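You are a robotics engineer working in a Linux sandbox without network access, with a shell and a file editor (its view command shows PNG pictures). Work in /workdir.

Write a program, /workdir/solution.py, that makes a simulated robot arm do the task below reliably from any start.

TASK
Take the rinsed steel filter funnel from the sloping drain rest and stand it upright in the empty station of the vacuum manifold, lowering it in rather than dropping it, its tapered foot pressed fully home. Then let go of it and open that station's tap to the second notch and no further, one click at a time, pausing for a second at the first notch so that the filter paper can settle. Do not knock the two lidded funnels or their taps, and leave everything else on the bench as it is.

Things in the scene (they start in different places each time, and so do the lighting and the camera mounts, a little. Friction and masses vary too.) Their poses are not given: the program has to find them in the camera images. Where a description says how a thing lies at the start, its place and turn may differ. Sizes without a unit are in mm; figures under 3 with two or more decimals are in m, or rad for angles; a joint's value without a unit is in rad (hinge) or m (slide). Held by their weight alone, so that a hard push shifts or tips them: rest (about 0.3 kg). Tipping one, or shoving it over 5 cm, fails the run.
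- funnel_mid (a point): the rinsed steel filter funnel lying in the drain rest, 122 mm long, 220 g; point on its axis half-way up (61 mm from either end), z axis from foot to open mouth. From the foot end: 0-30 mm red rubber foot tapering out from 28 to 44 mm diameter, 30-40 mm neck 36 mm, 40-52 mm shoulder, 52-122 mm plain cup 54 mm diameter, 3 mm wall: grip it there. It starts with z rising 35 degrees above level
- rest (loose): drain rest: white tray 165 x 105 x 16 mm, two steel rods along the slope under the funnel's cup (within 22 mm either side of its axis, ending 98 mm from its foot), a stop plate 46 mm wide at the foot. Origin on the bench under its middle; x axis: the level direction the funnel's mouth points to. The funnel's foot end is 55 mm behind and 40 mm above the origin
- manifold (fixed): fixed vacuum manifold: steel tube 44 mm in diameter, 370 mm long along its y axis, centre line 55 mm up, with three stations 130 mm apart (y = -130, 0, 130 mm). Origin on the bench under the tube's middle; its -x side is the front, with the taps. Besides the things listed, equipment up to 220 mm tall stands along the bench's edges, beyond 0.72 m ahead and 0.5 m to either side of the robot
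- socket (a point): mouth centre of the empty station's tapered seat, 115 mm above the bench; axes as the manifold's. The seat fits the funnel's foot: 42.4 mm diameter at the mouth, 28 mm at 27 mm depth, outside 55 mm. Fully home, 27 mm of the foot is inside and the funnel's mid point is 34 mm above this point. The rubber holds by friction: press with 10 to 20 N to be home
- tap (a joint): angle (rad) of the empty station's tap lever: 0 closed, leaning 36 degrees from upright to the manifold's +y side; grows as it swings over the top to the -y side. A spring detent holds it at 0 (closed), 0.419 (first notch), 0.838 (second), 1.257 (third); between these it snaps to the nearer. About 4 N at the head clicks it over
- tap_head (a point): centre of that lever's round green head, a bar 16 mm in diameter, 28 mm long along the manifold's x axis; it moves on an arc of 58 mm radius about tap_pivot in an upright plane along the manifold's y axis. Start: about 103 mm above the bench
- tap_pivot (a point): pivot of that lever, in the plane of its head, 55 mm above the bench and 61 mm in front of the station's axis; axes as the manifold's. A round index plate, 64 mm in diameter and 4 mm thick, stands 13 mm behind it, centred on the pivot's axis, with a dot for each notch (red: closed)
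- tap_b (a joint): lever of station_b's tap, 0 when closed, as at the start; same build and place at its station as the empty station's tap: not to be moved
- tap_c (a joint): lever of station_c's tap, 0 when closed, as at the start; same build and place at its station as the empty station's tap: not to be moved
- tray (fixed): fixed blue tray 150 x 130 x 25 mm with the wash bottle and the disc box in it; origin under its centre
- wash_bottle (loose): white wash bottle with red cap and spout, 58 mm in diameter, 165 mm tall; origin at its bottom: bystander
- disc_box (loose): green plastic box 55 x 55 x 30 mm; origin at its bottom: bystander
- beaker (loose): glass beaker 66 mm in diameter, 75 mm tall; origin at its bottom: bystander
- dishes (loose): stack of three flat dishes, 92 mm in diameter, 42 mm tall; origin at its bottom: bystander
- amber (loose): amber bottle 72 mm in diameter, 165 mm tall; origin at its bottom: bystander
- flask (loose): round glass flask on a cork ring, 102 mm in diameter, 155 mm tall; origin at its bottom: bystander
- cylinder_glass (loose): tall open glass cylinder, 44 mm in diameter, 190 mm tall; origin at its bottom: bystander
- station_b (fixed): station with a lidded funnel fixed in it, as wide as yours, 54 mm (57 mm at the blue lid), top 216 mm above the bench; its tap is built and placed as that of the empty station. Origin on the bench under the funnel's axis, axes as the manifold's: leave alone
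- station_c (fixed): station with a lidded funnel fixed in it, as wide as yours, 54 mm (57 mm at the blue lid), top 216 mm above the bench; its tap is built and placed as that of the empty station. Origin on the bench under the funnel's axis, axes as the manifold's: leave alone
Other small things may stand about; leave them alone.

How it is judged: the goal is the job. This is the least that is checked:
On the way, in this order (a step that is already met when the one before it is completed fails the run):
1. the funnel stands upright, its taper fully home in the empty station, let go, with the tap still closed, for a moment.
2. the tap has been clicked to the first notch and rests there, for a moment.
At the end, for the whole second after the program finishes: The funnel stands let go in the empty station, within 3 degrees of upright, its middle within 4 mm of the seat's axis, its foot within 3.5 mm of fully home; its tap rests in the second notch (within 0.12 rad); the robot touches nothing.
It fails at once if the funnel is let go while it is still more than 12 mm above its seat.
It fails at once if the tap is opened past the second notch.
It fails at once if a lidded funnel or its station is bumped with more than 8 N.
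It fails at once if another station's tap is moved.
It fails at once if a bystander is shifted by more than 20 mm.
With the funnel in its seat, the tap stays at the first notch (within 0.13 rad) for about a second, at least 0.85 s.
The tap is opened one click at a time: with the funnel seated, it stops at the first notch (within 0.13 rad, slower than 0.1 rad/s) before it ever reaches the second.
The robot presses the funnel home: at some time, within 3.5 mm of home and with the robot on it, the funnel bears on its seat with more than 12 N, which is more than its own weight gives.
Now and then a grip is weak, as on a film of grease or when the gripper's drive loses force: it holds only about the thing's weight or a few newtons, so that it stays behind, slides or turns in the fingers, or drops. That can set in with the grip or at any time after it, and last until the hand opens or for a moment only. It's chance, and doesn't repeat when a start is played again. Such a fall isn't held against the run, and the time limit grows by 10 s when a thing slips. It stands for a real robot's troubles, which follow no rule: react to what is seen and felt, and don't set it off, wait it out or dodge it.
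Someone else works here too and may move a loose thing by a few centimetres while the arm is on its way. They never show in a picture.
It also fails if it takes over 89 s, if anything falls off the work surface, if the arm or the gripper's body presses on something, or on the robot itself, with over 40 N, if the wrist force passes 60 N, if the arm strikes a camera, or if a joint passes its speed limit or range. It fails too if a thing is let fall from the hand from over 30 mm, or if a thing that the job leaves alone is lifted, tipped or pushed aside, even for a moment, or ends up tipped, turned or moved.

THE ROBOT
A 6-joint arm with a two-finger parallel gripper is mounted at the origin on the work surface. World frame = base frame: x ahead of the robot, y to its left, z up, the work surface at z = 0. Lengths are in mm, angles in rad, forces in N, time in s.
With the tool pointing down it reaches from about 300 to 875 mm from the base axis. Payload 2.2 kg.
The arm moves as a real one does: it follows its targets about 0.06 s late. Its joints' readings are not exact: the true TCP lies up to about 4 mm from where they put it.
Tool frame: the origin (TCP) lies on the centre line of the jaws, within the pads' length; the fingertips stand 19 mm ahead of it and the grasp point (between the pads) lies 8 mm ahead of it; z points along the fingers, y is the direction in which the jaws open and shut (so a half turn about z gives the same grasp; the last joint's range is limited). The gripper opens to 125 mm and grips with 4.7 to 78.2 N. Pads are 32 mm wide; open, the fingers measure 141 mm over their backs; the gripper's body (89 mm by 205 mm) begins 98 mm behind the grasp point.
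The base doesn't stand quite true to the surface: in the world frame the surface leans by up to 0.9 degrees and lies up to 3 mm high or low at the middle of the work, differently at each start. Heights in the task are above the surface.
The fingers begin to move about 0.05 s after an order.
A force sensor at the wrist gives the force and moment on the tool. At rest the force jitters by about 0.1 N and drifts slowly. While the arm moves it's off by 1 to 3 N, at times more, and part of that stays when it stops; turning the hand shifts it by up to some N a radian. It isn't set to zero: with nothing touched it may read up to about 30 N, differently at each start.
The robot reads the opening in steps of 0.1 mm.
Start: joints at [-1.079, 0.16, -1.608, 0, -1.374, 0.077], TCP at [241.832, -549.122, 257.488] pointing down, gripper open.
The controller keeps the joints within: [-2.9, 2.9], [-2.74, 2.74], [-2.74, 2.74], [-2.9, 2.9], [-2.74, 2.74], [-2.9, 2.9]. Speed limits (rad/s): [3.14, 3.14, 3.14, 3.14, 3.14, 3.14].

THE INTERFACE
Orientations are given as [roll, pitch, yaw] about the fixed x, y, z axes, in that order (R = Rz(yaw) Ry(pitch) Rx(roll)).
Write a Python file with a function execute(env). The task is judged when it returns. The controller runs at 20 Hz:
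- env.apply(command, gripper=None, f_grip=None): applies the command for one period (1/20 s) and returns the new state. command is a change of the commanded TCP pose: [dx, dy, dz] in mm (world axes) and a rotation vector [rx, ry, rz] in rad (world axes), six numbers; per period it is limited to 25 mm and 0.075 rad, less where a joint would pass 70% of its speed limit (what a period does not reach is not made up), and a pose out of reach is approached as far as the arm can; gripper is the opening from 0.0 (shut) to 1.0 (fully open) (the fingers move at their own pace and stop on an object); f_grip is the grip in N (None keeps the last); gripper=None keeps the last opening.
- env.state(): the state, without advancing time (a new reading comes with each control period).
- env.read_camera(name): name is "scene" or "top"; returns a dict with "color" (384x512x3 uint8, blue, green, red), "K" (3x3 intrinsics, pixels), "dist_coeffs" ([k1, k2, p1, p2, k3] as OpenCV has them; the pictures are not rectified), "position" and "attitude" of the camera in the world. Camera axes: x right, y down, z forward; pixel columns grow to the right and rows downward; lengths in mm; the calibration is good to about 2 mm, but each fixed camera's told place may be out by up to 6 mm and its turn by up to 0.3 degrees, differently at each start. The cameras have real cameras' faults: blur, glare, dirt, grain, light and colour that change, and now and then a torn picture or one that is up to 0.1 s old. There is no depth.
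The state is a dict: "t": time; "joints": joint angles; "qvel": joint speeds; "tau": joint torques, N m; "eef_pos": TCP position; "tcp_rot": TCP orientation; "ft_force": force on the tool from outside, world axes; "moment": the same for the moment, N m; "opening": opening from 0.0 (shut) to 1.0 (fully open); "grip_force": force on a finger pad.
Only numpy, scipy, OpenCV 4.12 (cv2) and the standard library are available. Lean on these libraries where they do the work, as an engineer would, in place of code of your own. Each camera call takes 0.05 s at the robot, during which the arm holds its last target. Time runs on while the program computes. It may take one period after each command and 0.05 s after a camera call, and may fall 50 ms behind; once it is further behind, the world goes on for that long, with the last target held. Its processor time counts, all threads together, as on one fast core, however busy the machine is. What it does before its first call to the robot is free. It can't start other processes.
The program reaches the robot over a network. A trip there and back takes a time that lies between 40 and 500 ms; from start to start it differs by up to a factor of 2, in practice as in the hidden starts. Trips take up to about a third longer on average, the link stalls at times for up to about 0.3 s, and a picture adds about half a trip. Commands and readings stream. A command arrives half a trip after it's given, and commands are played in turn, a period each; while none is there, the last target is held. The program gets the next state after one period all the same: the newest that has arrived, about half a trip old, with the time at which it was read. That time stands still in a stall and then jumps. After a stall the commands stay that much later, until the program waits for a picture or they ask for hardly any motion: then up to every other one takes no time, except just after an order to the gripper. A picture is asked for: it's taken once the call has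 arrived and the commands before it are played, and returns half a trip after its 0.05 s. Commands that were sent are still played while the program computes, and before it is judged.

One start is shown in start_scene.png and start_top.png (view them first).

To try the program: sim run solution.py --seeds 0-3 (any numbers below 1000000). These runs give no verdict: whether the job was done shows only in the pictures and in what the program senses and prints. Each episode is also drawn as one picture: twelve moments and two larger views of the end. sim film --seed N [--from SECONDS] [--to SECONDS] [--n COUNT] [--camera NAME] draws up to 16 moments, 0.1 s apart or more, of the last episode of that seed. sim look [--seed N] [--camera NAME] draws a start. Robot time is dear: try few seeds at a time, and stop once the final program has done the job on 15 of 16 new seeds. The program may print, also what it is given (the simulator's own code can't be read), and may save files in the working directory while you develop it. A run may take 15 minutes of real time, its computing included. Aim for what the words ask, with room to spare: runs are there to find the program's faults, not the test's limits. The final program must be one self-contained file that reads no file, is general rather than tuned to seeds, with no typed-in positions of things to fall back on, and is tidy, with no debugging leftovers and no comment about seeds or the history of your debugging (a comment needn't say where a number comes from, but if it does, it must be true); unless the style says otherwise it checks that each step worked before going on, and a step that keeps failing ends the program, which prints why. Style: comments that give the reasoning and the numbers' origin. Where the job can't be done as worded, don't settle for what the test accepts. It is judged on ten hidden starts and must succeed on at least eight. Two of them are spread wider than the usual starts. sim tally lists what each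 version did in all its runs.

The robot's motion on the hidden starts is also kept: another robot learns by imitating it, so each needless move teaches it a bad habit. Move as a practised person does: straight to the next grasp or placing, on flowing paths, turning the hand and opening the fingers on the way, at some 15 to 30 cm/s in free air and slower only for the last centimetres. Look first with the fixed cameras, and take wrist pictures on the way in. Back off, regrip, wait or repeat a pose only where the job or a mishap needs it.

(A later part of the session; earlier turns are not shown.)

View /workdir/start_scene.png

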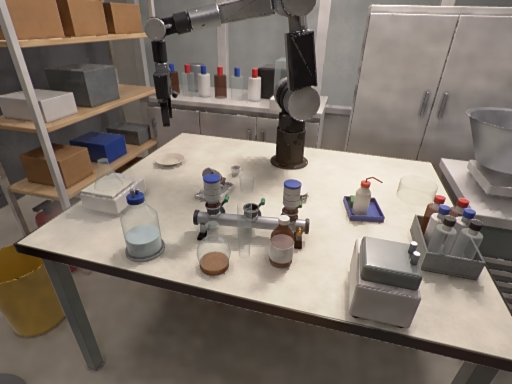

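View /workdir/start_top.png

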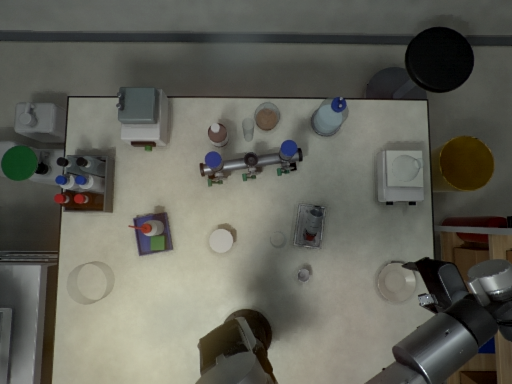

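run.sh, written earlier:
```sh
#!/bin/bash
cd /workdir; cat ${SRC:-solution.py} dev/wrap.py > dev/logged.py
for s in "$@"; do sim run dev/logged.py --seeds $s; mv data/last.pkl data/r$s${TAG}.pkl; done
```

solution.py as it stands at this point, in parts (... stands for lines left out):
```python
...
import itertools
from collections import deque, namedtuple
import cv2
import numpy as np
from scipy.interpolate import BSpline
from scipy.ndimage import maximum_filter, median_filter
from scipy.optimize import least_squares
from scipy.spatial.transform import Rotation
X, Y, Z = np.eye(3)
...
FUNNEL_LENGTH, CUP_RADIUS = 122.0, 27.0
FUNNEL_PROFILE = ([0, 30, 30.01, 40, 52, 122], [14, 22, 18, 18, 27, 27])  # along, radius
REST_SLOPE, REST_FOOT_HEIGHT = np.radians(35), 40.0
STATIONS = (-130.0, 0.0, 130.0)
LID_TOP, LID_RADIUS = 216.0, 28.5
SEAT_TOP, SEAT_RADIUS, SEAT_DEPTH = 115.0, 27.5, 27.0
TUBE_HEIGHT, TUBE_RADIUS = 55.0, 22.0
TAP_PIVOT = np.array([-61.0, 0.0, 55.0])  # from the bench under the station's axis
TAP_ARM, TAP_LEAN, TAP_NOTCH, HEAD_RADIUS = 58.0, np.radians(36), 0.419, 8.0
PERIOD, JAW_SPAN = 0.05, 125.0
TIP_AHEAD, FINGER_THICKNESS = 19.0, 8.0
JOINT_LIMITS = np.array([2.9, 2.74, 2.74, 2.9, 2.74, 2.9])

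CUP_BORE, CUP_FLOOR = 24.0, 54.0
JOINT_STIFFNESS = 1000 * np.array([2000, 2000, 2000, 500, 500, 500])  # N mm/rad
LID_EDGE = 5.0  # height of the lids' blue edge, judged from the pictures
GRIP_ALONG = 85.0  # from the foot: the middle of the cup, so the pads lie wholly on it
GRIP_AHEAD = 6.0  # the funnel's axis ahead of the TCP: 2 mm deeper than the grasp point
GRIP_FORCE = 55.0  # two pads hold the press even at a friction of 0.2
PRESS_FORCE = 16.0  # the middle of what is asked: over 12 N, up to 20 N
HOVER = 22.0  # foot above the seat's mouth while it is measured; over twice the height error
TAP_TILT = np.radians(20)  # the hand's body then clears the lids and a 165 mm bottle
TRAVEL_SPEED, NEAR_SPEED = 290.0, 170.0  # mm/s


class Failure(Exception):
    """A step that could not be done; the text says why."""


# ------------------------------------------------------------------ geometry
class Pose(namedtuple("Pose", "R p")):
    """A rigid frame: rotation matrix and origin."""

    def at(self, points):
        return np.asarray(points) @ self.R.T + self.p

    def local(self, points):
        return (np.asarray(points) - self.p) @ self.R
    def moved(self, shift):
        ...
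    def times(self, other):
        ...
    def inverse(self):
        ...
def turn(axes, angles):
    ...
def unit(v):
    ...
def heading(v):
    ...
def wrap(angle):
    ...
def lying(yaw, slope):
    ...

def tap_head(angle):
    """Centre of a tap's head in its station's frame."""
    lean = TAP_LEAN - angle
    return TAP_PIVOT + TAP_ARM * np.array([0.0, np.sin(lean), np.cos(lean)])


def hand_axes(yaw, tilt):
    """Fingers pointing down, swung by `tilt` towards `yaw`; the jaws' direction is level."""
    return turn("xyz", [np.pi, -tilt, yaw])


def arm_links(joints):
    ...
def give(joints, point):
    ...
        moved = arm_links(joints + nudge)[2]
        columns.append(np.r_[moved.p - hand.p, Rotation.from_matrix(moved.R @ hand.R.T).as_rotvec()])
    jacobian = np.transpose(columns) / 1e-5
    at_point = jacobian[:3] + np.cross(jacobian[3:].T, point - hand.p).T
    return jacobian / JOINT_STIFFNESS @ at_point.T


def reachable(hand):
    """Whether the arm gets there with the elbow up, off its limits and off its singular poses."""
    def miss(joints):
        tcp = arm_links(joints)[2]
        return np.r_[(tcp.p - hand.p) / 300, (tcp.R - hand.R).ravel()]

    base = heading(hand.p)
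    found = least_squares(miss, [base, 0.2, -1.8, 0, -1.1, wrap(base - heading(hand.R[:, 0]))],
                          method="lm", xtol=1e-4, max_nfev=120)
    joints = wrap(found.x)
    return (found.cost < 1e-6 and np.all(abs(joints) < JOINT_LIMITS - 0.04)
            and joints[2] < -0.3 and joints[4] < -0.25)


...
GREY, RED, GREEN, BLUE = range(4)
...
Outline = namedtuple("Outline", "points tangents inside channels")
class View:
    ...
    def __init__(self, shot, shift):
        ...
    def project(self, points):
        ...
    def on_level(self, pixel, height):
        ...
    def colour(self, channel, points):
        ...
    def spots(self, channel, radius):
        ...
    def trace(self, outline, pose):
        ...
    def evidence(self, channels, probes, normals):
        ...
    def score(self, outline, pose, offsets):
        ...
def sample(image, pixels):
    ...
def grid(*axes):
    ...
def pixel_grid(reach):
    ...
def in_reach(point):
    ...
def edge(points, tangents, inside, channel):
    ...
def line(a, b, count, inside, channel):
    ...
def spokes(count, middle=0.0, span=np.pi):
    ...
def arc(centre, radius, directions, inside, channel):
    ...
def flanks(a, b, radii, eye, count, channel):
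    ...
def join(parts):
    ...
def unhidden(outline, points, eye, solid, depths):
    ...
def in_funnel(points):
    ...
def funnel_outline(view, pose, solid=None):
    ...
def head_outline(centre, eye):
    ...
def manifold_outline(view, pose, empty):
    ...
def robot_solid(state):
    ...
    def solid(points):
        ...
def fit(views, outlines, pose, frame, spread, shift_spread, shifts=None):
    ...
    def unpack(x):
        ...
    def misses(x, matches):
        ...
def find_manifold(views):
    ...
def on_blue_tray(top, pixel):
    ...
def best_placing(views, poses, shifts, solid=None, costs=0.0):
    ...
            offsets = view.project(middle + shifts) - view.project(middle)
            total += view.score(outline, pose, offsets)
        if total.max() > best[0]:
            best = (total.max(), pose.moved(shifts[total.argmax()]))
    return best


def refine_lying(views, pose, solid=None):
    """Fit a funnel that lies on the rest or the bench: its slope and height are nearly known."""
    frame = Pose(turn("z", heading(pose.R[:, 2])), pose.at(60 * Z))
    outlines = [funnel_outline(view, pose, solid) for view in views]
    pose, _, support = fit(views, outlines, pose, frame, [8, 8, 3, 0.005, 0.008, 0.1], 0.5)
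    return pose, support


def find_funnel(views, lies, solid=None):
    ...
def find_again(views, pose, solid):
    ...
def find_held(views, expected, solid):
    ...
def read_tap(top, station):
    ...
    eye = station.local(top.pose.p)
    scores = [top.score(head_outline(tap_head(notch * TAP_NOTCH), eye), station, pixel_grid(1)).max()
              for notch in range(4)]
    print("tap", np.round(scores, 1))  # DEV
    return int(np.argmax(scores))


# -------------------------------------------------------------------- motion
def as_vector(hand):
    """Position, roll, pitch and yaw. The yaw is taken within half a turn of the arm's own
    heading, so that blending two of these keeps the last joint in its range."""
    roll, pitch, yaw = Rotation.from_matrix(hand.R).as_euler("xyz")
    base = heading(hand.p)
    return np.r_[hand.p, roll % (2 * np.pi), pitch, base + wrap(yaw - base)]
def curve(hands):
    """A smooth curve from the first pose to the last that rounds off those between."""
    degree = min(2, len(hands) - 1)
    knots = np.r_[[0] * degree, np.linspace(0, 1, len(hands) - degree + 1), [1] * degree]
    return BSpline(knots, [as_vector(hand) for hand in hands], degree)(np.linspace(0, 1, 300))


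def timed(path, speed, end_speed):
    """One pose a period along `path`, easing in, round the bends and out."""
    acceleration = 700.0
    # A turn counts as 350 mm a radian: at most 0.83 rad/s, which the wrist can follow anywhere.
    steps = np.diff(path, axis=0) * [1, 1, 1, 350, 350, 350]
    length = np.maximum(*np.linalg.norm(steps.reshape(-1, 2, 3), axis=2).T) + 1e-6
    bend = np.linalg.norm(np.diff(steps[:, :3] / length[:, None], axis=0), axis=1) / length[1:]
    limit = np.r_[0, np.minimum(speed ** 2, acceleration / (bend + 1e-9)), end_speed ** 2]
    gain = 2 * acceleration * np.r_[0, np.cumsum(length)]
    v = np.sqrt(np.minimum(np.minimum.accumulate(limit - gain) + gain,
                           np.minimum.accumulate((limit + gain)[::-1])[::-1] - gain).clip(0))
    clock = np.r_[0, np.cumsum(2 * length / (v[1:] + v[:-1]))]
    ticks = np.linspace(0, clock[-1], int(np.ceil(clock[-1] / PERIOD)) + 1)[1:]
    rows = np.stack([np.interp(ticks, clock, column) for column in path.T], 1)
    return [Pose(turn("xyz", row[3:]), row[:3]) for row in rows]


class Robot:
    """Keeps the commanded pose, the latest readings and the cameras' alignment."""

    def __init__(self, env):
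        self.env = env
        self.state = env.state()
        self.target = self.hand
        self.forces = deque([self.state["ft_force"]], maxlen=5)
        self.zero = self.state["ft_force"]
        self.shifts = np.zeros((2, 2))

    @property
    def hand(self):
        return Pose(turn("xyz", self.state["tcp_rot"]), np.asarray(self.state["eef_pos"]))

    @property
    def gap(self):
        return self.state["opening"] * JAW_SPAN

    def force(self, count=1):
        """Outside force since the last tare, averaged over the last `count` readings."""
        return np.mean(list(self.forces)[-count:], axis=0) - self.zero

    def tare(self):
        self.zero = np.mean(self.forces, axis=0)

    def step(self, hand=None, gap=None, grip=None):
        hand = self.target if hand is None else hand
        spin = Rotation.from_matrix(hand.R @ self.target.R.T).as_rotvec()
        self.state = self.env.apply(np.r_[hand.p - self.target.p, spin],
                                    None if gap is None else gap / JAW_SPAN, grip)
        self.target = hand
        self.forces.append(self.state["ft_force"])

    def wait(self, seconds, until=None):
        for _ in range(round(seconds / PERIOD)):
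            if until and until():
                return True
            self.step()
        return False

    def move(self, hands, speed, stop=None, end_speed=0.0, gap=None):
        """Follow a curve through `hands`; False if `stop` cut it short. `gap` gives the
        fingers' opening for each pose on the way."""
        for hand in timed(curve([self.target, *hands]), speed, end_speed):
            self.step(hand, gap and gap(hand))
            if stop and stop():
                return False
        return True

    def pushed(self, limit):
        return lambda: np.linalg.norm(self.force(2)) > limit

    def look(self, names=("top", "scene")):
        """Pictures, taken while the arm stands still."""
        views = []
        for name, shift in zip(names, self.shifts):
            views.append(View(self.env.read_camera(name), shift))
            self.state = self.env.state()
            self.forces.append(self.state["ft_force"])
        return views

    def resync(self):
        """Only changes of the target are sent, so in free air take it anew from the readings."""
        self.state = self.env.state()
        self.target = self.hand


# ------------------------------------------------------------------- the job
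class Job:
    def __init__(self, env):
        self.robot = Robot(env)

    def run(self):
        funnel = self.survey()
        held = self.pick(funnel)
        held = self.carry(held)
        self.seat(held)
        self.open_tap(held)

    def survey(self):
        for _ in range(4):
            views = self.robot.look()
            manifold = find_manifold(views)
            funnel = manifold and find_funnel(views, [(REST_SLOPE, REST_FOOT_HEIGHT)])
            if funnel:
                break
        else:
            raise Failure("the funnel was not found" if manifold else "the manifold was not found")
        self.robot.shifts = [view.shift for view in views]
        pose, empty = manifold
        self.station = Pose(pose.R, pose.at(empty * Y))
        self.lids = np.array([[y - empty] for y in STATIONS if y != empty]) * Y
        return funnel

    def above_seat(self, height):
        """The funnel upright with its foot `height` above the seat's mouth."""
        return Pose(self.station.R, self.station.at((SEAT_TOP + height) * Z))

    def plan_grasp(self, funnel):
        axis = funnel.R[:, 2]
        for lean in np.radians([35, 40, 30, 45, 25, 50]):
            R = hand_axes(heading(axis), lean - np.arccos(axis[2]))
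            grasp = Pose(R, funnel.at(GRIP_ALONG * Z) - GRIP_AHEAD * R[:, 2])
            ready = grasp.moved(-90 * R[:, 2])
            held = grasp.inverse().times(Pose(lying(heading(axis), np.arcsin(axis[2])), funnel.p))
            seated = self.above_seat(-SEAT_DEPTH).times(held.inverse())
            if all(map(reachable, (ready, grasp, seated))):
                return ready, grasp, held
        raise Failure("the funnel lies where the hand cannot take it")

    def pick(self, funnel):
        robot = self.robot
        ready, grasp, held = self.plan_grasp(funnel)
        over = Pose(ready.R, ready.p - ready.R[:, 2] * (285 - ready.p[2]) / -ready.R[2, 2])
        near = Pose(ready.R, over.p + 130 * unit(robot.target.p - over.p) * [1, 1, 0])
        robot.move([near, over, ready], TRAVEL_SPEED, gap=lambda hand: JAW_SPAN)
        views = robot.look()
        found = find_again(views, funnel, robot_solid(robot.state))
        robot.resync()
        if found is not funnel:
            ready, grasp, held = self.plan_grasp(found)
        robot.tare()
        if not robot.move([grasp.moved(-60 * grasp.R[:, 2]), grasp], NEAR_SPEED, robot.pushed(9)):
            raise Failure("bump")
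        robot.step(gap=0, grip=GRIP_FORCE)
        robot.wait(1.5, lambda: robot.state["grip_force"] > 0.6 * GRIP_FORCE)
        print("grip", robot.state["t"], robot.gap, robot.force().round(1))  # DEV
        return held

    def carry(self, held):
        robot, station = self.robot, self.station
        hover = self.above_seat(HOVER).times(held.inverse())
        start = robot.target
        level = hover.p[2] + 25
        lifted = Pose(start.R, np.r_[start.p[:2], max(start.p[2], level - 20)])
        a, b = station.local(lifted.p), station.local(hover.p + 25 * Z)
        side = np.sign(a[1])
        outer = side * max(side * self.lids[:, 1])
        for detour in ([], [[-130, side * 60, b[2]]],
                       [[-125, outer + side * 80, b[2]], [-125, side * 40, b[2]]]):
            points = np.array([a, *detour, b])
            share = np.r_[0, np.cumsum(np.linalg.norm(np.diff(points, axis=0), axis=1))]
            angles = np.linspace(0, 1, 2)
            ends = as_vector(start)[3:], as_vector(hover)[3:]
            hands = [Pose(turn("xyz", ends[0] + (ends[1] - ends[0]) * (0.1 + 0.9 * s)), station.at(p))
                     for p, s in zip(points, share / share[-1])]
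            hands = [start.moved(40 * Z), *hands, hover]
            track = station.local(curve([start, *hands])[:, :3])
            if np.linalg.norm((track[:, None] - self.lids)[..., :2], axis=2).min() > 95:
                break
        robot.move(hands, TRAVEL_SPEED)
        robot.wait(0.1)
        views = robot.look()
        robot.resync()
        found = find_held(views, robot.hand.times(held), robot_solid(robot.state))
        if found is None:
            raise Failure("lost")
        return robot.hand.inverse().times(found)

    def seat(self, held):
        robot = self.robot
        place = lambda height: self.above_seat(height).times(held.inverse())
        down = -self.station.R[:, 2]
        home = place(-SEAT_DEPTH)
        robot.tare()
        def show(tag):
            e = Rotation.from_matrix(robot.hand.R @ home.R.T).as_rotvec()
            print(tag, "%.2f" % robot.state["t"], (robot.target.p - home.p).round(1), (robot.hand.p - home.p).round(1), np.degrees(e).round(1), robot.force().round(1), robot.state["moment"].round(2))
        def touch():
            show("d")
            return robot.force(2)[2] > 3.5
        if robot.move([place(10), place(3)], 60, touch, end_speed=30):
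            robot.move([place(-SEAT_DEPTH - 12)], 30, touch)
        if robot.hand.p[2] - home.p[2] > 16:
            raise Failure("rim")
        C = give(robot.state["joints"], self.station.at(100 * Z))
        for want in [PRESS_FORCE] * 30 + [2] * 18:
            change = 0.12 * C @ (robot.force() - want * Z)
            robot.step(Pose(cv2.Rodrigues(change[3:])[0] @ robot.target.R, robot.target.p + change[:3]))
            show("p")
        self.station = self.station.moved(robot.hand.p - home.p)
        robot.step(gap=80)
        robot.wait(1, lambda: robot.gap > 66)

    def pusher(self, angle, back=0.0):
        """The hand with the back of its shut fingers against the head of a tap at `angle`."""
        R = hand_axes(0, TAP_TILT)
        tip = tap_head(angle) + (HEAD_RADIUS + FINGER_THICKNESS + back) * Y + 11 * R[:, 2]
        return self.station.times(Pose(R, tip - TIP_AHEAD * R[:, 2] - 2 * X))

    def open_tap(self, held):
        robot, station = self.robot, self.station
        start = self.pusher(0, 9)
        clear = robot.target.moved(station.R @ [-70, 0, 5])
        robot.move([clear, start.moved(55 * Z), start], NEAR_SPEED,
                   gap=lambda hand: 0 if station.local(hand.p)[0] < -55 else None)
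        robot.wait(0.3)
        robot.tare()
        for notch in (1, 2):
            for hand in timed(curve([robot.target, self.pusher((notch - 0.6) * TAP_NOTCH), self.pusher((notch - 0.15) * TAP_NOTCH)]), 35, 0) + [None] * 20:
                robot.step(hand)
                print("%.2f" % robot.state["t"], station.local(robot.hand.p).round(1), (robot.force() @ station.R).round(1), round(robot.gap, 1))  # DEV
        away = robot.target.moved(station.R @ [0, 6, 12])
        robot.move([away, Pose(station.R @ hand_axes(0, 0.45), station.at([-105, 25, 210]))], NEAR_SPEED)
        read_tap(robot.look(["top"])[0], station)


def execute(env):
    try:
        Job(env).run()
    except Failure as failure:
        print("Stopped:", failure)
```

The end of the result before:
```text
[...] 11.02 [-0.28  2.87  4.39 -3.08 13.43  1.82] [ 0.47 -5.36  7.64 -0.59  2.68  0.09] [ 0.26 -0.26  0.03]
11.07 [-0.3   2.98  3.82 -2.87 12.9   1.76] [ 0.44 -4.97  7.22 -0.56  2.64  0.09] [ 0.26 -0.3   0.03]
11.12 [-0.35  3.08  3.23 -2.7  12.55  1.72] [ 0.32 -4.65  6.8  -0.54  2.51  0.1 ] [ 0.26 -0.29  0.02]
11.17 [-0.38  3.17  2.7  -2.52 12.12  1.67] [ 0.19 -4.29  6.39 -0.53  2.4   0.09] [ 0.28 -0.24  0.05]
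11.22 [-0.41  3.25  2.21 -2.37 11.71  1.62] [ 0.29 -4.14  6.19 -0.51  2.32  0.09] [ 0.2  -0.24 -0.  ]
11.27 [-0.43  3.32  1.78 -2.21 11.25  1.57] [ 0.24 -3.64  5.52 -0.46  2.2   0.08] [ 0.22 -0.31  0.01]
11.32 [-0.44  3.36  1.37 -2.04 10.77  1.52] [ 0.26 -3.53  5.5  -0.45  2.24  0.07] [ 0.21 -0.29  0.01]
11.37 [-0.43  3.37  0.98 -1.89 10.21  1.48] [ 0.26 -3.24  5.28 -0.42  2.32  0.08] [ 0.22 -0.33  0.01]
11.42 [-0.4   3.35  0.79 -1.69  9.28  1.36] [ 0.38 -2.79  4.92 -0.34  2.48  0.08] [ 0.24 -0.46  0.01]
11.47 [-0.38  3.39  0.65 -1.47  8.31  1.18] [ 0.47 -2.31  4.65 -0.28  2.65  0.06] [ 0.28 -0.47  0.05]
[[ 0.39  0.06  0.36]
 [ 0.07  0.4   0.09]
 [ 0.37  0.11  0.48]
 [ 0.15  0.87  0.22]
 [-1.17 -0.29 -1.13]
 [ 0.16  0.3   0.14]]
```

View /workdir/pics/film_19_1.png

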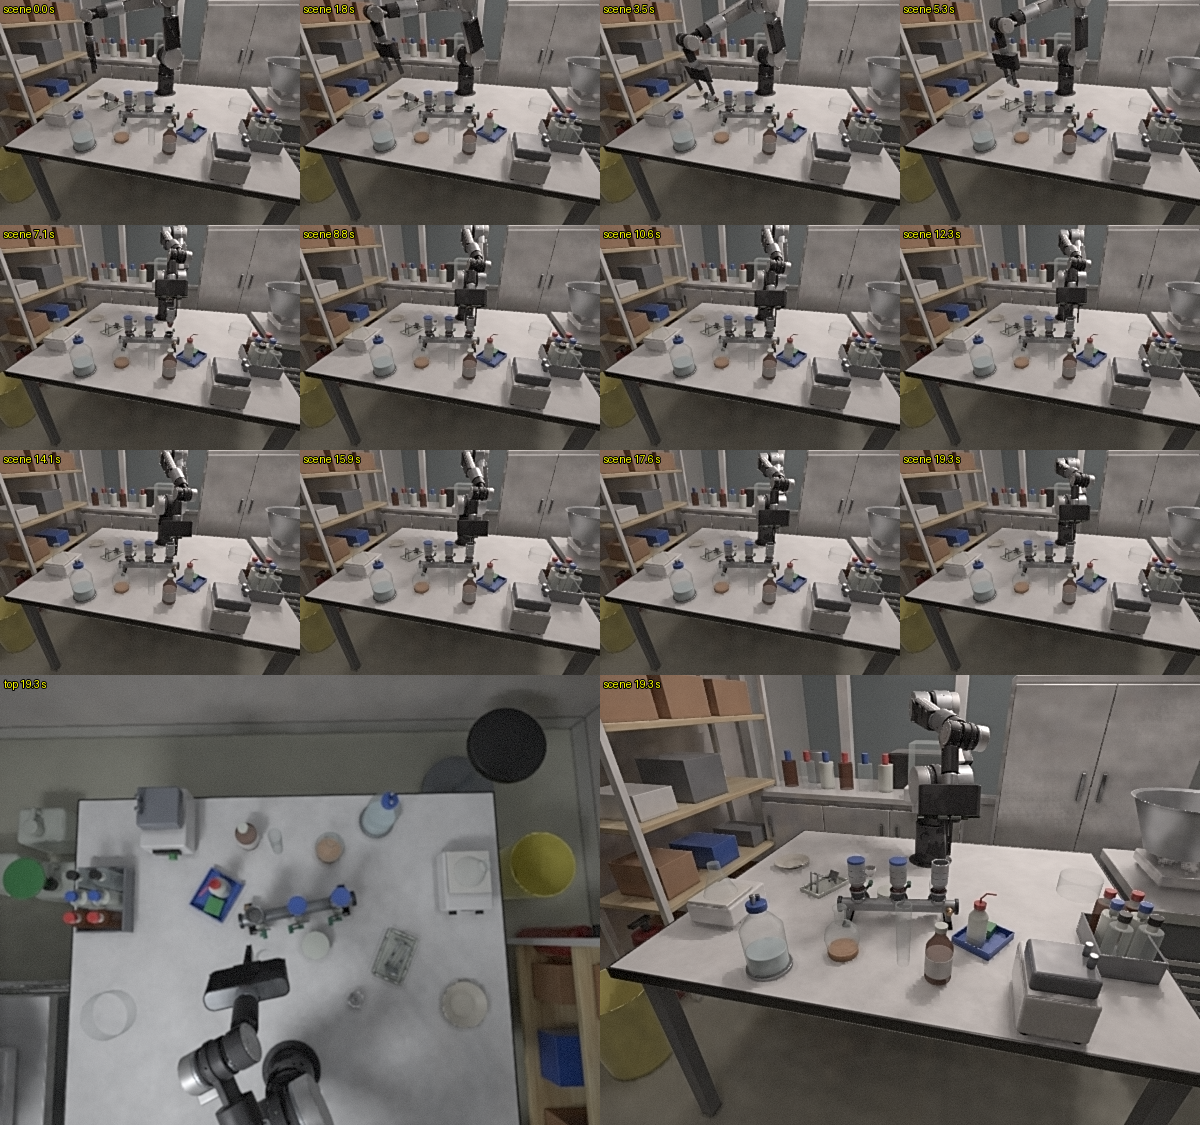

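```bash
cd /workdir; python3 - <<'E'
s=open('solution.py').read()
def rep(a,b):
    global s
    assert a in s,a
    s=s.replace(a,b)
rep("JOINT_STIFFNESS = 1000 * np.array([2000, 2000, 2000, 500, 500, 500])  # N mm/rad\n","""# Estimated from the arm's readings in contact.
JOINT_STIFFNESS = 1000 * np.array([2500, 2500, 1400, 300, 300, 300])  # N mm/rad
SENSOR_BEHIND = 237.0  # the point about which the moment is given, behind the TCP

""")
a=s.index("def give(");b=s.index("def reachable")
s=s[:a]+'''def compliance(joints):
    """How far the TCP yields (mm, rad) to a force and moment on it (N, N mm)."""
    hand, columns = arm_links(joints)[2], []
    for nudge in 1e-5 * np.eye(6):
        moved = arm_links(joints + nudge)[2]
        spin = Rotation.from_matrix(moved.R @ hand.R.T).as_rotvec()
        columns.append(np.r_[moved.p - hand.p, spin] / 1e-5)
    jacobian = np.transpose(columns)
    return jacobian / JOINT_STIFFNESS @ jacobian.T


'''+s[b:]
rep('''class Failure(Exception):
    """A step that could not be done; the text says why."""
''','''class Failure(Exception):
    """A step that could not be done; the text says why."""


class Mishap(Exception):
    """The funnel is not in the hand, and has to be looked for and taken again."""
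''')
a=s.index("def refine_lying");b=s.index("# -------------------------------------------------------------------- motion")
s=s[:a]+'''def refine_lying(views, pose, solid, loose):
    """Fit a lying funnel. Its slope and height are nearly known unless it has fallen (`loose`)."""
    frame = Pose(turn("z", heading(pose.R[:, 2])), pose.at(60 * Z))
    outlines = [funnel_outline(view, pose, solid) for view in views]
    spread = [8, 8, 5, 0.005, 0.06, 0.1] if loose else [8, 8, 3, 0.005, 0.008, 0.1]
    pose, _, support = fit(views, outlines, pose, frame, spread, 0.5)
    return pose, sum(view.score(outline, pose, np.zeros((1, 2)))[0]
                     for view, outline in zip(views, outlines))


def find_funnel(views, solid=None, loose=False):
    """Search the whole reach for the lying funnel; None if nothing fits."""
    top = views[0]
    lies = [(REST_SLOPE, REST_FOOT_HEIGHT)]  # slope, height of the foot's end
    if loose:
        lies += [(0.0, CUP_RADIUS), (0.3, 20.0), (-0.25, 57.0)]  # on the bench, or propped up
    shifts = grid(*[np.arange(-7, 8, 3.5)] * 2, [0])
    spots = [pixel for pixel in top.spots(RED, 5) if not on_blue_tray(top, pixel)]
    guesses = []
    for pixel, (slope, height) in itertools.product(spots[:7], lies):
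        red = top.on_level(pixel, height + 15 * np.sin(slope))  # the middle of the foot
        axes = [lying(yaw, slope) for yaw in np.radians(np.arange(-180, 180, 10))]
        poses = [Pose(R, red - 15 * R[:, 2]) for R in axes]
        guesses.append(best_placing([top], poses, shifts, solid))
    guesses.sort(key=lambda guess: -guess[0])
    fits = [refine_lying(views, pose, solid, loose) for _, pose in guesses[:len(lies) + 2]]
    print("funnel", [float(round(g[0], 1)) for g in guesses[:3]], [(f[0].p.round(1).tolist(), round(np.degrees(heading(f[0].R[:, 2]))), round(np.degrees(np.arcsin(f[0].R[2, 2]))), float(round(f[1], 1))) for f in fits])  # DEV
    pose, score = max(fits, key=lambda found: found[1], default=(None, 0))
    return pose if score > 12 else None


def find_again(views, pose, solid, loose):
    """The lying funnel at or near `pose`: someone may have moved it by a few centimetres.
    Gives `pose` itself unless another place fits clearly better, since the hand hides much."""
    middle = pose.at(60 * Z)
    poses = [Pose(R @ pose.R, middle - 60 * R @ pose.R[:, 2])
             for R in (turn("z", yaw) for yaw in np.radians(np.arange(-24, 25, 8)))]
    stayed, _ = best_placing(views, [pose], grid([-2, 0, 2], [-2, 0, 2], [0]), solid)
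    _, guess = best_placing(views, poses, grid(*[np.arange(-60, 61, 4)] * 2, [0]), solid)
    found, moved = refine_lying(views, guess, solid, loose)
    print("again", round(stayed, 1), round(moved, 1), (found.at(85 * Z) - pose.at(85 * Z)).round(1), round(np.degrees(heading(found.R[:, 2]) - heading(pose.R[:, 2])), 1))  # DEV
    return found if moved > stayed + 4 else pose


def find_upright(views, expected, solid):
    """The funnel near `expected`, in the fingers or in the seat, and its score.
    Between the pads (along y) it can only have slid, or swung about them."""
    grip = Pose(expected.R, expected.at(GRIP_ALONG * Z))
    to_funnel = grip.inverse().times(expected)

    def search(swings, sideways, swing_spread):
        steps = grid(np.arange(-12, 13, 2), sideways, np.arange(-36, 22, 3))
        costs = 1.5 * np.sum(np.log1p((steps / 5) ** 2), 1)  # mostly it is within 5 mm
        poses = [grip.times(Pose(turn("y", swing), 0 * Z)).times(to_funnel) for swing in swings]
        _, pose = best_placing(views, poses, steps @ grip.R.T, solid, costs)
        outlines = [funnel_outline(view, pose, solid) for view in views]
        frame = Pose(pose.R, pose.at(GRIP_ALONG * Z))
        pose, *_ = fit(views, outlines, pose, frame, [6, 6, 6, 0.004, swing_spread, 0.001], 0.3)
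        return pose, sum(view.score(outline, pose, np.zeros((1, 2)))[0]
                         for view, outline in zip(views, outlines))

    straight = search([0.0], np.arange(-10, 11, 2), 0.015)
    swung = search(np.radians(np.arange(-63, 64, 7)), [expected.local(straight[0].p)[1]], 0.1)
    for pose, score in (straight, swung):  # DEV
        print("  held", round(score, 1), (expected.local(pose.at(85 * Z)) - 85 * Z).round(1), np.degrees(np.arcsin(expected.R.T @ pose.R[:, 2]))[:2].round(1))  # DEV
    return swung if swung[1] > straight[1] + 5 else straight


def read_tap(top, station):
    """The notch in which the top camera sees the tap's head, or None if it is unclear.
    Only the head's ends are looked at, as the lever and its hub are green too."""
    ends = grid([-11, -9, 9, 11], [-3, 0, 3], [0])
    green = [top.colour(GREEN, station.at(tap_head(notch * TAP_NOTCH) + ends)).mean()
             for notch in range(4)]
    print("tap", np.round(green, 3))  # DEV
    second, best = np.sort(green)[-2:]
    return int(np.argmax(green)) if best > second + 0.03 else None


'''+s[b:]
a=s.index("class Robot:");b=s.index("def execute")
s=s[:a]+'''class Robot:
    """Keeps the commanded pose, the latest readings and the cameras' alignment."""

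    def __init__(self, env):
        self.env = env
        self.loads = deque(maxlen=5)
        self.read(env.state())
        self.target = self.hand
        self.tare()
        self.shifts = np.zeros((2, 2))

    def read(self, state):
        self.state = state
        self.time = state["t"]
        self.hand = Pose(turn("xyz", state["tcp_rot"]), np.asarray(state["eef_pos"]))
        self.gap = state["opening"] * JAW_SPAN
        self.loads.append(np.r_[state["ft_force"], 1000 * np.asarray(state["moment"])])

    def tare(self):
        self.zero = np.mean(self.loads, axis=0)

    def load(self, about, count=2):
        """Outside force and its moment about a point, since the last tare."""
        force, moment = np.split(np.mean(list(self.loads)[-count:], axis=0) - self.zero, 2)
        return np.r_[force, moment + np.cross(self.hand.at(-SENSOR_BEHIND * Z) - about, force)]

    def force(self, count=2):
        return self.load(self.hand.p, count)[:3]

    def pushed(self, limit):
        return np.linalg.norm(self.force()) > limit

    def step(self, hand=None, gap=None):
        """One period. False if the link has stalled, so that the readings are not new."""
        hand, before = hand or self.target, self.time
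        spin = Rotation.from_matrix(hand.R @ self.target.R.T).as_rotvec()
        self.read(self.env.apply(np.r_[hand.p - self.target.p, spin],
                                 None if gap is None else gap / JAW_SPAN, GRIP_FORCE))
        self.target = hand
        return self.time > before

    def step_feeling(self, hand):
        """A step that is not followed by the next until there is a new reading."""
        if not self.step(hand):
            self.wait(1.0, lambda since=self.time: self.time > since)

    def wait(self, seconds, until=lambda: False):
        """Hold still for a time on the robot's clock; True if `until` came about first."""
        end = self.time + seconds - PERIOD / 2
        while not until():
            if self.time >= end:
                return False
            self.step()
        return True

    def settle(self):
        self.wait(0.5, lambda: np.linalg.norm(self.hand.p - self.target.p) < 2)

    def move(self, hands, speed, stop=lambda: False, end_speed=0.0, gap=lambda hand: None):
        """Follow a curve through `hands`; False if `stop` cut it short. `gap` gives the
        fingers' opening for each pose on the way. Slow moves are those made by feel."""
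        ordered = None
        for hand in timed(curve([self.target, *hands]), speed, self.speed, end_speed):
            if speed < NEAR_SPEED:
                self.step_feeling(hand)
            else:
                wanted = gap(hand)
                self.step(hand, None if wanted == ordered else wanted)
                ordered = wanted
            if stop():
                return False
        return True

    def look(self, names=("top", "scene")):
        """Pictures, taken while the arm stands still."""
        views = []
        for name, shift in zip(names, self.shifts):
            views.append(View(self.env.read_camera(name), shift))
            self.read(self.env.state())
        return views

    def resync(self):
        """Only changes of the target are sent, so at rest in free air take it from the readings."""
        self.read(self.env.state())
        self.target = self.hand


# ------------------------------------------------------------------- the job
class Job:
    """`station` is the empty station's frame on the bench, `lids` the lidded funnels' places in
    it, and `held` always the funnel's pose in the hand's frame."""

    def __init__(self, env):
        self.robot = Robot(env)
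        self.station = self.lids = self.held = None
        self.fallen = False

    def run(self):
        funnel = self.survey()
        for _ in range(4):
            try:
                if self.in_seat(funnel):
                    self.grip_in_seat()
                else:
                    self.pick(funnel)
                    self.carry()
                    self.lower()
                self.press()
                break
            except Mishap as mishap:
                print("Trying again:", mishap)
                funnel = self.search(funnel)
        else:
            raise Failure("the funnel keeps getting away")
        self.open_tap()

    # ---- looking
    def survey(self):
        for _ in range(4):
            views = self.robot.look()
            manifold = find_manifold(views)
            funnel = manifold and find_funnel(views)
            if funnel:
                break
        else:
            raise Failure("the funnel was not found" if manifold else "the manifold was not found")
        self.robot.shifts = [view.shift for view in views]
        pose, empty = manifold
        self.station = Pose(pose.R, pose.at(empty * Y))
        self.lids = np.array([[y - empty] for y in STATIONS if y != empty]) * Y
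        return funnel

    def search(self, last):
        """Lift the empty hand and find the funnel; if the arm hides it, swing the arm aside."""
        robot = self.robot
        self.fallen = True
        hand = robot.target
        robot.step(gap=90)
        robot.wait(0.6, lambda: robot.gap > 70)
        out = hand.moved(-70 * hand.R[:, 2])
        robot.move([out, out.moved(np.clip(SAFE_HEIGHT - out.p[2], 1, 40) * Z)], NEAR_SPEED)
        for swing in (0.0, -0.75, 0.75):
            if swing:
                R = turn("z", swing * np.sign(heading(hand.p)) + heading(hand.p))
                self.travel([Pose(R @ hand_axes(0, 0), R @ [400, 0, SAFE_HEIGHT])])
            views = robot.look()
            solid = robot_solid(robot.state)
            funnel, score = find_upright(views, self.above_seat(-SEAT_DEPTH), solid)
            if score > 14 and self.in_seat(funnel):
                return funnel
            funnel = find_funnel(views, solid, loose=True)
            if funnel:
                return funnel
        raise Failure("the funnel has slipped from the hand and is not to be seen")

    def above_seat(self, height):
        """The funnel upright with its foot `height` above the seat's mouth."""
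        return Pose(self.station.R, self.station.at((SEAT_TOP + height) * Z))

    def hand_for(self, height):
        return self.above_seat(height).times(self.held.inverse())

    def in_seat(self, funnel):
        """Whether the funnel is so deep in the seat that it can be let go."""
        x, y, z = self.above_seat(-SEAT_DEPTH).local(funnel.p)
        return np.hypot(x, y) < 9 and abs(z) < 10 and funnel.R[2, 2] > 0.97

    def measure_held(self):
        """Look at the funnel in the hand. Updates `held` and gives the funnel's pose."""
        robot = self.robot
        for _ in range(3):
            views = robot.look()
            self.check_grip()
            funnel, score = find_upright(views, robot.hand.times(self.held), robot_solid(robot.state))
            if score > 10:
                self.held = robot.hand.inverse().times(funnel)
                return funnel
        print("The held funnel is not clear in the pictures: going by feel.")
        return robot.hand.times(self.held)

    # ---- taking the funnel
    def travel(self, hands, gap=None):
        """Go to the first of `hands` at a height that clears everything, then through the rest."""
        robot = self.robot
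        start, goal = robot.target, hands[0]
        way = (goal.p - start.p) * [1, 1, 0]
        if np.linalg.norm(way) > 260:  # be at full height early, and come down late
            hands = [Pose(goal.R, goal.p - 130 * unit(way)), *hands]
        if start.p[2] < SAFE_HEIGHT - 40 and np.linalg.norm(way) > 100:
            hands = [start.moved((SAFE_HEIGHT - start.p[2]) * Z), *hands]
        robot.tare()
        if not robot.move(hands, TRAVEL_SPEED, lambda: robot.pushed(20), gap=lambda hand: gap):
            raise Failure("the hand met something on its way")

    def plan_grasp(self, funnel):
        """Hand poses just clear of the cup and on it. The hand's lean over the upright funnel is
        35 degrees if the arm allows: enough for the top camera to see into the cup."""
        axis = funnel.R[:, 2]
        slope = np.arcsin(axis[2])
        funnel = Pose(lying(heading(axis), slope), funnel.p)
        low = funnel.at(GRIP_ALONG * Z)[2] < 45  # on the bench: keep the hand steep and shallow
        for lean in np.radians([50, 45, 40, 55] if low else [35, 40, 30, 45, 25, 50]):
            R = hand_axes(heading(axis), lean + slope - np.pi / 2)
            grasp = Pose(R, funnel.at(GRIP_ALONG * Z) - (GRIP_AHEAD + 5 * low) * R[:, 2])
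            ready = grasp.moved(-90 * R[:, 2])
            self.held = grasp.inverse().times(funnel)
            if all(map(reachable, (ready, grasp, self.hand_for(-SEAT_DEPTH)))):
                return ready, grasp, 78.0 if low else JAW_SPAN
        raise Failure("the funnel lies where the hand cannot take it and stand it up")

    def pick(self, funnel):
        robot = self.robot
        ready, grasp, gap = self.plan_grasp(funnel)
        if np.linalg.norm(robot.target.p - ready.p) > 100:
            rise = SAFE_HEIGHT - ready.p[2]
            self.travel([ready.moved(rise * Z - 0.5 * rise * ready.R[:, 2] * [1, 1, 0]), ready], gap)
        else:
            self.travel([ready], gap)
        robot.step()
        views = robot.look()
        found = find_again(views, funnel, robot_solid(robot.state), self.fallen)
        robot.resync()
        if found is not funnel:
            ready, grasp, gap = self.plan_grasp(found)
        robot.tare()
        if not robot.move([grasp.moved(-70 * grasp.R[:, 2]), grasp], NEAR_SPEED,
                          lambda: robot.pushed(7)):
            robot.target = robot.target
            raise Mishap("a finger touched something on the way to the funnel")
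        self.close()

    def close(self):
        robot = self.robot
        robot.step(gap=0)
        firm = robot.wait(1.2, lambda: robot.state["grip_force"] > 0.6 * GRIP_FORCE)
        print("grip", robot.time, round(robot.gap, 1), robot.state["grip_force"], robot.force().round(1))  # DEV
        if not firm or abs(robot.gap - 2 * CUP_RADIUS) > 4:
            raise Mishap("the fingers have no firm hold on the cup")

    def empty_handed(self):
        return self.robot.gap < 25  # thinner than any part of the funnel

    def check_grip(self):
        if self.empty_handed():
            raise Mishap("the funnel has slipped from the fingers")

    def carry(self):
        """Lift the funnel, stand it up on the way, and stop just above the seat."""
        robot, station = self.robot, self.station
        start, hover = robot.target, self.hand_for(HOVER)
        last = station.local(hover.p) + 25 * Z  # the foot then passes 40 mm over the taps
        first = np.r_[station.local(start.p)[:2], last[2] - 20]
        side = np.sign(first[1])
        outer = side * max(side * self.lids[:, 1])
        # Straight there if the lidded funnels allow, else round their front, else over them.
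        routes = ([first], [first, [-130, side * 60, last[2]]],
                  [first, [-125, outer + side * 80, last[2]], [-125, side * 40, last[2]]],
                  [first + 140 * Z, last + 120 * Z])
        angles = np.array([as_vector(start)[3:], as_vector(hover)[3:]])
        for route in routes:
            points = np.array([*route, last])
            way = np.r_[0, np.cumsum(np.linalg.norm(np.diff(points, axis=0), axis=1))]
            shares = 0.1 + 0.9 * way / way[-1]
            hands = [start.moved(40 * Z), *(
                Pose(turn("xyz", [1 - share, share] @ angles), station.at(point))
                for point, share in zip(points, shares)), hover]
            track = station.local(curve([start, *hands])[:, :3])
            # A lid's radius, the 46 mm that the tilted cup reaches from the TCP, and 20 mm to spare.
            if np.linalg.norm((track[:, None] - self.lids)[..., :2], axis=2).min() > 95:
                break
        robot.tare()
        arrived = robot.move(hands, TRAVEL_SPEED,
                             lambda: robot.pushed(15) or robot.gap < 2 * CUP_RADIUS - 6)
        if not arrived:
            robot.wait(0.6, self.empty_handed)
            self.check_grip()
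            raise Failure("the funnel caught on something, or hangs by its edge")
        robot.wait(0.1)
        self.nominal = self.held  # DEV
        self.measure_held()
        robot.resync()

    # ---- seating it
    def lower(self):
        """Lower the foot into the seat. If it lands on the rim, lift it and shift it inward."""
        robot = self.robot
        for _ in range(4):
            if not reachable(self.hand_for(-SEAT_DEPTH)):
                raise Failure("the funnel has swung in the fingers and the arm cannot stand it up")
            # A large correction means that the funnel slipped: check the result before going down.
            over = self.hand_for(HOVER)
            swing = Rotation.from_matrix(over.R @ robot.target.R.T).magnitude()
            if swing > 0.08 or over.p[2] > robot.target.p[2] + 12:
                rise = max(0, over.p[2] - robot.target.p[2]) + 20 * min(1, 4 * swing)
                robot.move([robot.target.moved((rise + 1) * Z), over], NEAR_SPEED)
                robot.wait(0.1)
                self.measure_held()
                robot.resync()
            robot.tare()
            height = self.descend()
            if height < 17:
                return
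            # The rim carries the foot on the side that overhangs it.
            foot = robot.hand.times(self.held).p
            load = robot.load(foot, 3)
            contact = np.cross(Z, load[3:])
            print("rim", height, contact / load[2], load)  # DEV
            inward = -8 * unit(contact)
            self.held = self.held.moved(-inward @ robot.hand.R)
            robot.move([robot.target.moved(10 * Z), self.hand_for(height - SEAT_DEPTH + 10)], 60)
            robot.wait(0.3)
        raise Failure("the funnel's foot does not find the seat")

    def descend(self):
        """Go down until the funnel bears on something; gives its height above home."""
        robot, up = self.robot, self.station.R[:, 2]
        home = self.hand_for(-SEAT_DEPTH)
        # Arm and seat are stiff: landing at 30 mm/s gives over 30 N, so creep from 11 mm up.
        robot.move([self.hand_for(6), self.hand_for(11 - SEAT_DEPTH)], 45,
                   lambda: robot.force()[2] > 4 or self.empty_handed(), end_speed=CREEP_SPEED)
        while robot.force(1)[2] < 7 and robot.target.p[2] > home.p[2] - SLIDE_LIMIT:
            self.check_grip()
            # Give way to the taper's sideways push, beyond the sensor's error of about 1 N.
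            side = robot.force() * [1, 1, 0]
            side = np.clip(0.12 * (side - np.clip(side, -1, 1)), -0.5, 0.5)
            robot.step_feeling(robot.target.moved(side - CREEP_SPEED * PERIOD * up))
            self.show("d")  # DEV
        return (robot.hand.p - home.p) @ up

    def show(self, tag):  # DEV
        robot, home = self.robot, self.hand_for(-SEAT_DEPTH)  # DEV
        e = Rotation.from_matrix(robot.hand.R @ home.R.T).as_rotvec()  # DEV
        if VERBOSE: print(tag, "%.2f" % robot.time, (robot.target.p - home.p).round(1), (robot.hand.p - home.p).round(1), np.degrees(e).round(1), robot.load(robot.hand.times(self.held).at(15 * Z), 1).round(1), round(robot.state["grip_force"]))  # DEV

    def bear(self, push, tolerance, seconds):
        """Servo to a force straight down the seat's axis, with no side force or moment, so that
        the taper sets the funnel upright. False if the funnel slides in the fingers instead."""
        robot, up = self.robot, self.station.R[:, 2]
        home = self.hand_for(-SEAT_DEPTH)
        foot = robot.hand.times(self.held).at(SEAT_DEPTH / 2 * Z)
        wanted = np.r_[push * up, np.cross(foot - robot.hand.p, push * up)]
        # The joints give unevenly, so a target moved straight down would push sideways as much
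        # as down. Move it the way they give, by a share that is stable with 0.3 s of delay.
        gain = 0.15 * compliance(robot.state["joints"])
        good = 0
        for _ in range(round(seconds / PERIOD)):
            error = robot.load(robot.hand.p) - wanted
            good = good + 1 if abs(error[:3] @ up) < tolerance else 0
            if good >= 4:
                return True
            if robot.hand.p[2] < home.p[2] - SLIDE_LIMIT or self.empty_handed():
                break
            change = gain @ error
            change /= max(1, np.linalg.norm(change[:3]))  # at most 1 mm a period
            R = Rotation.from_rotvec(change[3:]).as_matrix()
            robot.step_feeling(Pose(R @ robot.target.R, robot.target.p + change[:3]))
            self.show("p")  # DEV
        return False

    def press(self):
        """Press the funnel home, ease off and let go."""
        robot = self.robot
        pressed = robot.force(1)[2] > 5 and self.bear(PRESS_FORCE, 2.5, 3.0)
        self.check_grip()
        if not pressed:
            if self.in_seat(self.measure_held()):
                raise Mishap("the funnel slides in the fingers instead of being pressed home")
            raise Failure("the funnel is not in its seat and slides in the fingers")
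        print("pressed", robot.time, robot.force(4).round(1), "hand-home", ((robot.hand.p - self.hand_for(-SEAT_DEPTH).p) @ self.station.R).round(1), "grip", (self.above_seat(-SEAT_DEPTH).local(robot.hand.at(GRIP_AHEAD * Z)) - GRIP_ALONG * Z).round(1), "rot", np.degrees(Rotation.from_matrix(robot.hand.R @ self.hand_for(0).R.T).as_rotvec()).round(1))  # DEV
        # Where the hand now is tells where the station is for the arm: exactly between the pads,
        # and the other two ways about as well as the cameras do, so those are averaged.
        offset = self.above_seat(GRIP_ALONG - SEAT_DEPTH).local(robot.hand.at(GRIP_AHEAD * Z))
        self.felt = Pose(self.station.R, self.station.at(np.clip(offset, [-6, -12, -6], [6, 12, 6])
                                                         * [0.5, 1, 0.5]))
        # Take the spring out of the arm, so that the fingers don't drag on the cup as they open.
        robot.move([robot.hand], 60)
        robot.step(gap=80)
        if not robot.wait(1.5, lambda: robot.gap > 62):
            raise Failure("the fingers do not open")

    def grip_in_seat(self):
        """Take a new hold on the funnel where it stands, to press it."""
        robot = self.robot
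        funnel = self.above_seat(-SEAT_DEPTH)
        R = self.station.R @ hand_axes(0, np.radians(35))
        grasp = Pose(R, funnel.at(GRIP_ALONG * Z) - GRIP_AHEAD * R[:, 2])
        self.held = grasp.inverse().times(funnel)
        robot.move([grasp.moved(-60 * R[:, 2]), grasp], NEAR_SPEED)
        robot.wait(0.3)
        robot.tare()
        self.close()
        self.descend_from_here()

    # ---- the tap
    def pusher(self, travel):
        """The hand with the back of its shut fingers `travel` mm past the closed tap's head.
        The pads grip the head, so they rise as it does: lagging behind would jam the lever."""
        R = hand_axes(0, TAP_TILT)
        rise = np.interp(travel, [-6, 12, 19, 34], [-5, 10, 10, 14])
        tip = tap_head(0) + [3, HEAD_RADIUS + FINGER_THICKNESS - travel, rise - 14]
        return self.felt.times(Pose(R, tip - TIP_AHEAD * R[:, 2]))

    def click(self, notch):
        """Push the lever over into `notch`. True if it resisted and then snapped away."""
        robot, across = self.robot, self.felt.R[:, 1]
        # It snaps 12 mm before the notch: stopping 4 mm short leaves the finger clear of it.
        begin, end = tap_travel(notch - 1), tap_travel(notch) - 4
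        pushes = []

        def feel():
            pushes.append(robot.force() @ across)
            if VERBOSE: print("t %.2f" % robot.time, self.felt.local(robot.hand.p).round(1), (robot.force(1) @ self.felt.R).round(1))  # DEV
            return pushes[-1] > 20

        robot.tare()
        if not robot.move([self.pusher(t) for t in np.linspace(begin - 2, end, 6)], 40, feel):
            return False
        robot.wait(0.5, lambda: feel() or (robot.hand.p - robot.target.p) @ across < 1)
        print("click", notch, robot.time, np.round([max(pushes), pushes[-1]], 1))  # DEV
        return max(pushes) > 2 and pushes[-1] < max(pushes) / 2

    def open_tap(self):
        robot, felt, notch = self.robot, self.felt, 0
        leave = [robot.target.moved(felt.R @ [-70, 0, 5])]
        for _ in range(3):
            start = self.pusher(tap_travel(notch) - 7)
            # The fingers shut once their tips are off the cup.
            robot.tare()
            if not robot.move([*leave, start.moved(felt.R @ [0, 6, 55]), start], NEAR_SPEED,
                              lambda: robot.pushed(8),
                              gap=lambda hand: 0 if felt.local(hand.p)[0] < -55 else None):
                raise Failure("the hand met something on its way to the tap")
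            robot.settle()
            while notch < 2 and self.click(notch + 1):
                notch += 1
                if notch == 1:
                    robot.wait(0.8)  # with the stop before and the run-up after: over a second
            # Back off far enough for the top camera to see the tap.
            robot.move([robot.target.moved(felt.R @ [0, 8, 25]),
                        Pose(felt.R @ hand_axes(0, 0.45), felt.at([-100, 35, 200]))], NEAR_SPEED)
            robot.step()
            views = robot.look()
            seen = read_tap(views[0], self.station)
            notch = notch if seen is None else seen
            if notch > 2:
                raise Failure("the tap has gone past the second notch")
            if notch == 2:
                funnel, score = find_upright(views, self.above_seat(-SEAT_DEPTH), None)
                print("Done." if self.in_seat(funnel) else "The tap is open, but the funnel does not look seated.")
                return
            leave = []
        raise Failure("the tap does not click over")


'''+s[b:]
rep("TRAVEL_SPEED, NEAR_SPEED = 290.0, 170.0  # mm/s","""TRAVEL_SPEED, NEAR_SPEED, CREEP_SPEED = 290.0, 170.0, 9.0  # mm/s
SAFE_HEIGHT = 285.0  # of the TCP: the fingertips pass 40 mm over the tallest things
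SLIDE_LIMIT = 12.0  # a hand this far below home is sliding down the cup
VERBOSE = True  # DEV""")
rep("def hand_axes",'''def tap_travel(notch):
    """How far sideways a tap's head has moved from closed to `notch`."""
    return (tap_head(0) - tap_head(notch * TAP_NOTCH))[1]


def hand_axes''')
rep("speed, self.speed, end_speed","speed, end_speed")
rep("            robot.target = robot.target\n","")
rep("        self.descend_from_here()\n","")
rep("pressed = robot.force(1)[2] > 5 and self.bear","pressed = self.bear")
open('solution.py','w').write(s)
E
dev/run.sh 1 | cut -c1-220
```

```text
seed 1: ran (11.78 s, 0.43 s of it while the program computed)
  peaks (forces smoothed over 0.04 s; joint_speed as a share of its limit): {'wrist_N': 14.44, 'joint_speed': 0.3}
  printed:
    manifold [509.3 101.4  -3.4] 130.0 [0.62 0.67] [-1.1  0.5 -1.3  1.5]
    funnel [19.7, 6.1, 2.7] [([323.8, -338.4, 40.1], -24, 35, 42.5), ([554.7, 152.2, 39.9], -150, 35, 1.0), ([456.5, 115.6, 44.8], -9, 35, 12.8)]
    again 29.7 28.5 [-0.7  0.1 -0.2] -0.2
    grip 3.8083 54.1 54.80704265271129 [ 1.1 -0.5  1.2]
      held 26.4 [-4.9  4.4  5. ] [-0.3 -0. ]
      held 26.7 [-5.   4.3  4.9] [-0.8 -0. ]
    d 8.26 [ 0.1 -0.  10.5] [ 0.5  0.3 13.7] [ 0. -0.  0.] [-0.1 -0.1  0.2  4.5 -2.3 -6.3] 55
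    d 8.31 [ 0.  -0.  10.1] [ 0.3  0.2 11.5] [-0.  0.  0.] [  -0.2    0.6    0.3 -182.4  -13.9  -94.2] 55
    d 8.36 [ 0.  -0.   9.6] [-0.1  0.   9.8] [-0.   0.1  0. ] [ -0.2  -0.2  -0.8  41.3 -84.5   2.3] 55
    d 8.41 [ 0.  -0.   9.2] [-0.2  0.   9.4] [-0.   0.1  0. ] [ -0.2   0.   -0.2 -24.7 -15.8 -13.7] 55
    d 8.46 [ 0.  -0.   8.7] [0.  0.1 9.5] [-0.   0.1  0. ] [ -1.7  -0.2   1.1 -46.7  61.9  -3.4] 55
    d 8.51 [ 0.  -0.   8.3] [0.1 0.  9.3] [-0.   0.1  0. ] [ -2.7  -0.6   2.1 -16.5  54.2  -6.9] 55
    d 8.56 [-0.1 -0.   7.8] [ 0.1 -0.   8.9] [-0.   0.1  0. ] [ -3.4  -0.8   2.2  -7.7 -20.7 -17.2] 55
    d 8.61 [-0.3 -0.   7.4] [-0.  -0.1  8.4] [-0.1  0.1  0. ] [  -3.8   -0.6    2.4 -109.2  -25.2  -68.6] 55
    d 8.66 [-0.7 -0.   6.9] [-0.2 -0.1  7.8] [-0.1  0.1  0. ] [  -4.5   -1.     2.5  -38.9 -110.9  -56.7] 55
    d 8.71 [-1.  -0.   6.5] [-0.3 -0.2  7.3] [-0.1  0.1 -0. ] [ -4.3  -1.3   2.7  20.6 -40.5  -7.2] 55
    d 8.76 [-1.5 -0.   6. ] [-0.4 -0.3  6.9] [-0.   0.1 -0. ] [ -4.1  -1.    3.1 -56.3  74.8 -27.5] 55
    d 8.81 [-1.8 -0.   5.6] [-0.6 -0.4  6.3] [-0.   0.1 -0. ] [ -3.7  -0.8   2.8 -73.1  70.8 -47.8] 55
    d 8.86 [-2.2 -0.   5.1] [-0.7 -0.5  5.9] [-0.   0.  -0.1] [  -4.4   -1.     3.8   49.9 -111.4   -9.3] 55
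    d 8.91 [-2.6 -0.   4.7] [-0.8 -0.5  5.9] [-0.  -0.  -0.1] [ -4.4  -0.7   4.1  -1.9 -82.4 -13. ] 55
    d 8.96 [-3.  -0.   4.2] [-0.9 -0.5  5.8] [ 0.  -0.1 -0.1] [ -4.1  -0.8   4.6 -27.1 -45.7 -54.4] 55
    d 9.01 [-3.4 -0.   3.8] [-0.9 -0.5  5.8] [-0.  -0.1 -0.1] [ -3.9  -1.5   5.2  18.5 -94.2 -30.6] 55
    d 9.06 [-3.7 -0.1  3.3] [-1.  -0.5  5.7] [-0.  -0.2 -0. ] [ -3.2  -2.2   5.7  26.1 -20.  -49.4] 55
    d 9.11 [-4.  -0.2  2.9] [-1.1 -0.4  5.7] [-0.  -0.2 -0. ] [ -2.5  -3.3   6.5 100.1  29.6 -39.7] 55
    d 9.16 [-4.3 -0.4  2.4] [-1.2 -0.4  5.7] [-0.1 -0.3  0. ] [ -2.1  -3.9   7.6  37.2  52.2 -87.7] 55
    p 9.21 [-4.9 -0.7  1.7] [-1.3 -0.4  5.6] [-0.1 -0.3  0.1] [ -2.2  -4.7   8.8  68.6 -12.2 -86.9] 55
    p 9.26 [-5.5 -1.   1. ] [-1.3 -0.4  5.6] [-0.1 -0.4  0.1] [ -2.7  -4.7  10.2  27.   22.2 -94.9] 55
    p 9.31 [-6.1 -1.3  0.2] [-1.3 -0.4  5.6] [-0.1 -0.4  0.1] [ -2.8  -4.7  11.1  31.6   7.3 -91.2] 55
    p 9.36 [-6.7 -1.7 -0.5] [-1.3 -0.4  5.6] [-0.1 -0.4  0.1] [ -3.2  -4.9  12.  104.  -39.6 -51.9] 55
    p 9.41 [-7.3 -2.  -1.2] [-1.3 -0.4  5.5] [-0.1 -0.4  0.1] [ -3.2  -4.7  13.1  28.5  11.5 -97.6] 55
    p 9.46 [-7.9 -2.4 -1.9] [-1.3 -0.4  5.5] [-0.1 -0.4  0.1] [ -3.5  -4.7  13.3  91.6 -37.4 -58. ] 55
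    p 9.51 [-8.5 -2.8 -2.6] [-1.3 -0.4  5.5] [-0.1 -0.4  0.1] [ -3.5  -4.4  14.3 101.7 -36.4 -62.4] 55
    p 9.56 [-9.  -3.1 -3.2] [-1.3 -0.4  5.5] [-0.1 -0.4  0.1] [ -2.7  -3.9  15.   66.6  80.3 -49.1] 55
    p 9.61 [-9.5 -3.4 -3.7] [-1.3 -0.4  5.5] [-0.1 -0.4  0.1] [ -2.5  -3.3  15.2  62.9  -4.5 -50.3] 55
    p 9.66 [-9.8 -3.7 -4.2] [-1.4 -0.4  5.5] [-0.1 -0.4  0.1] [ -2.3  -3.1  15.7 124.2 -39.5 -50. ] 55
    pressed 9.6583 [-2.7 -3.7 15. ] hand-home [-1.4 -0.1  5.5] grip [ 3.5 -4.5  0.4] rot [-0.1 -0.4  0.1]
    Stopped: the hand met something on its way to the tap
seed 1 drawn, picture: /workdir/pics/film_20_1.png
1 run
```

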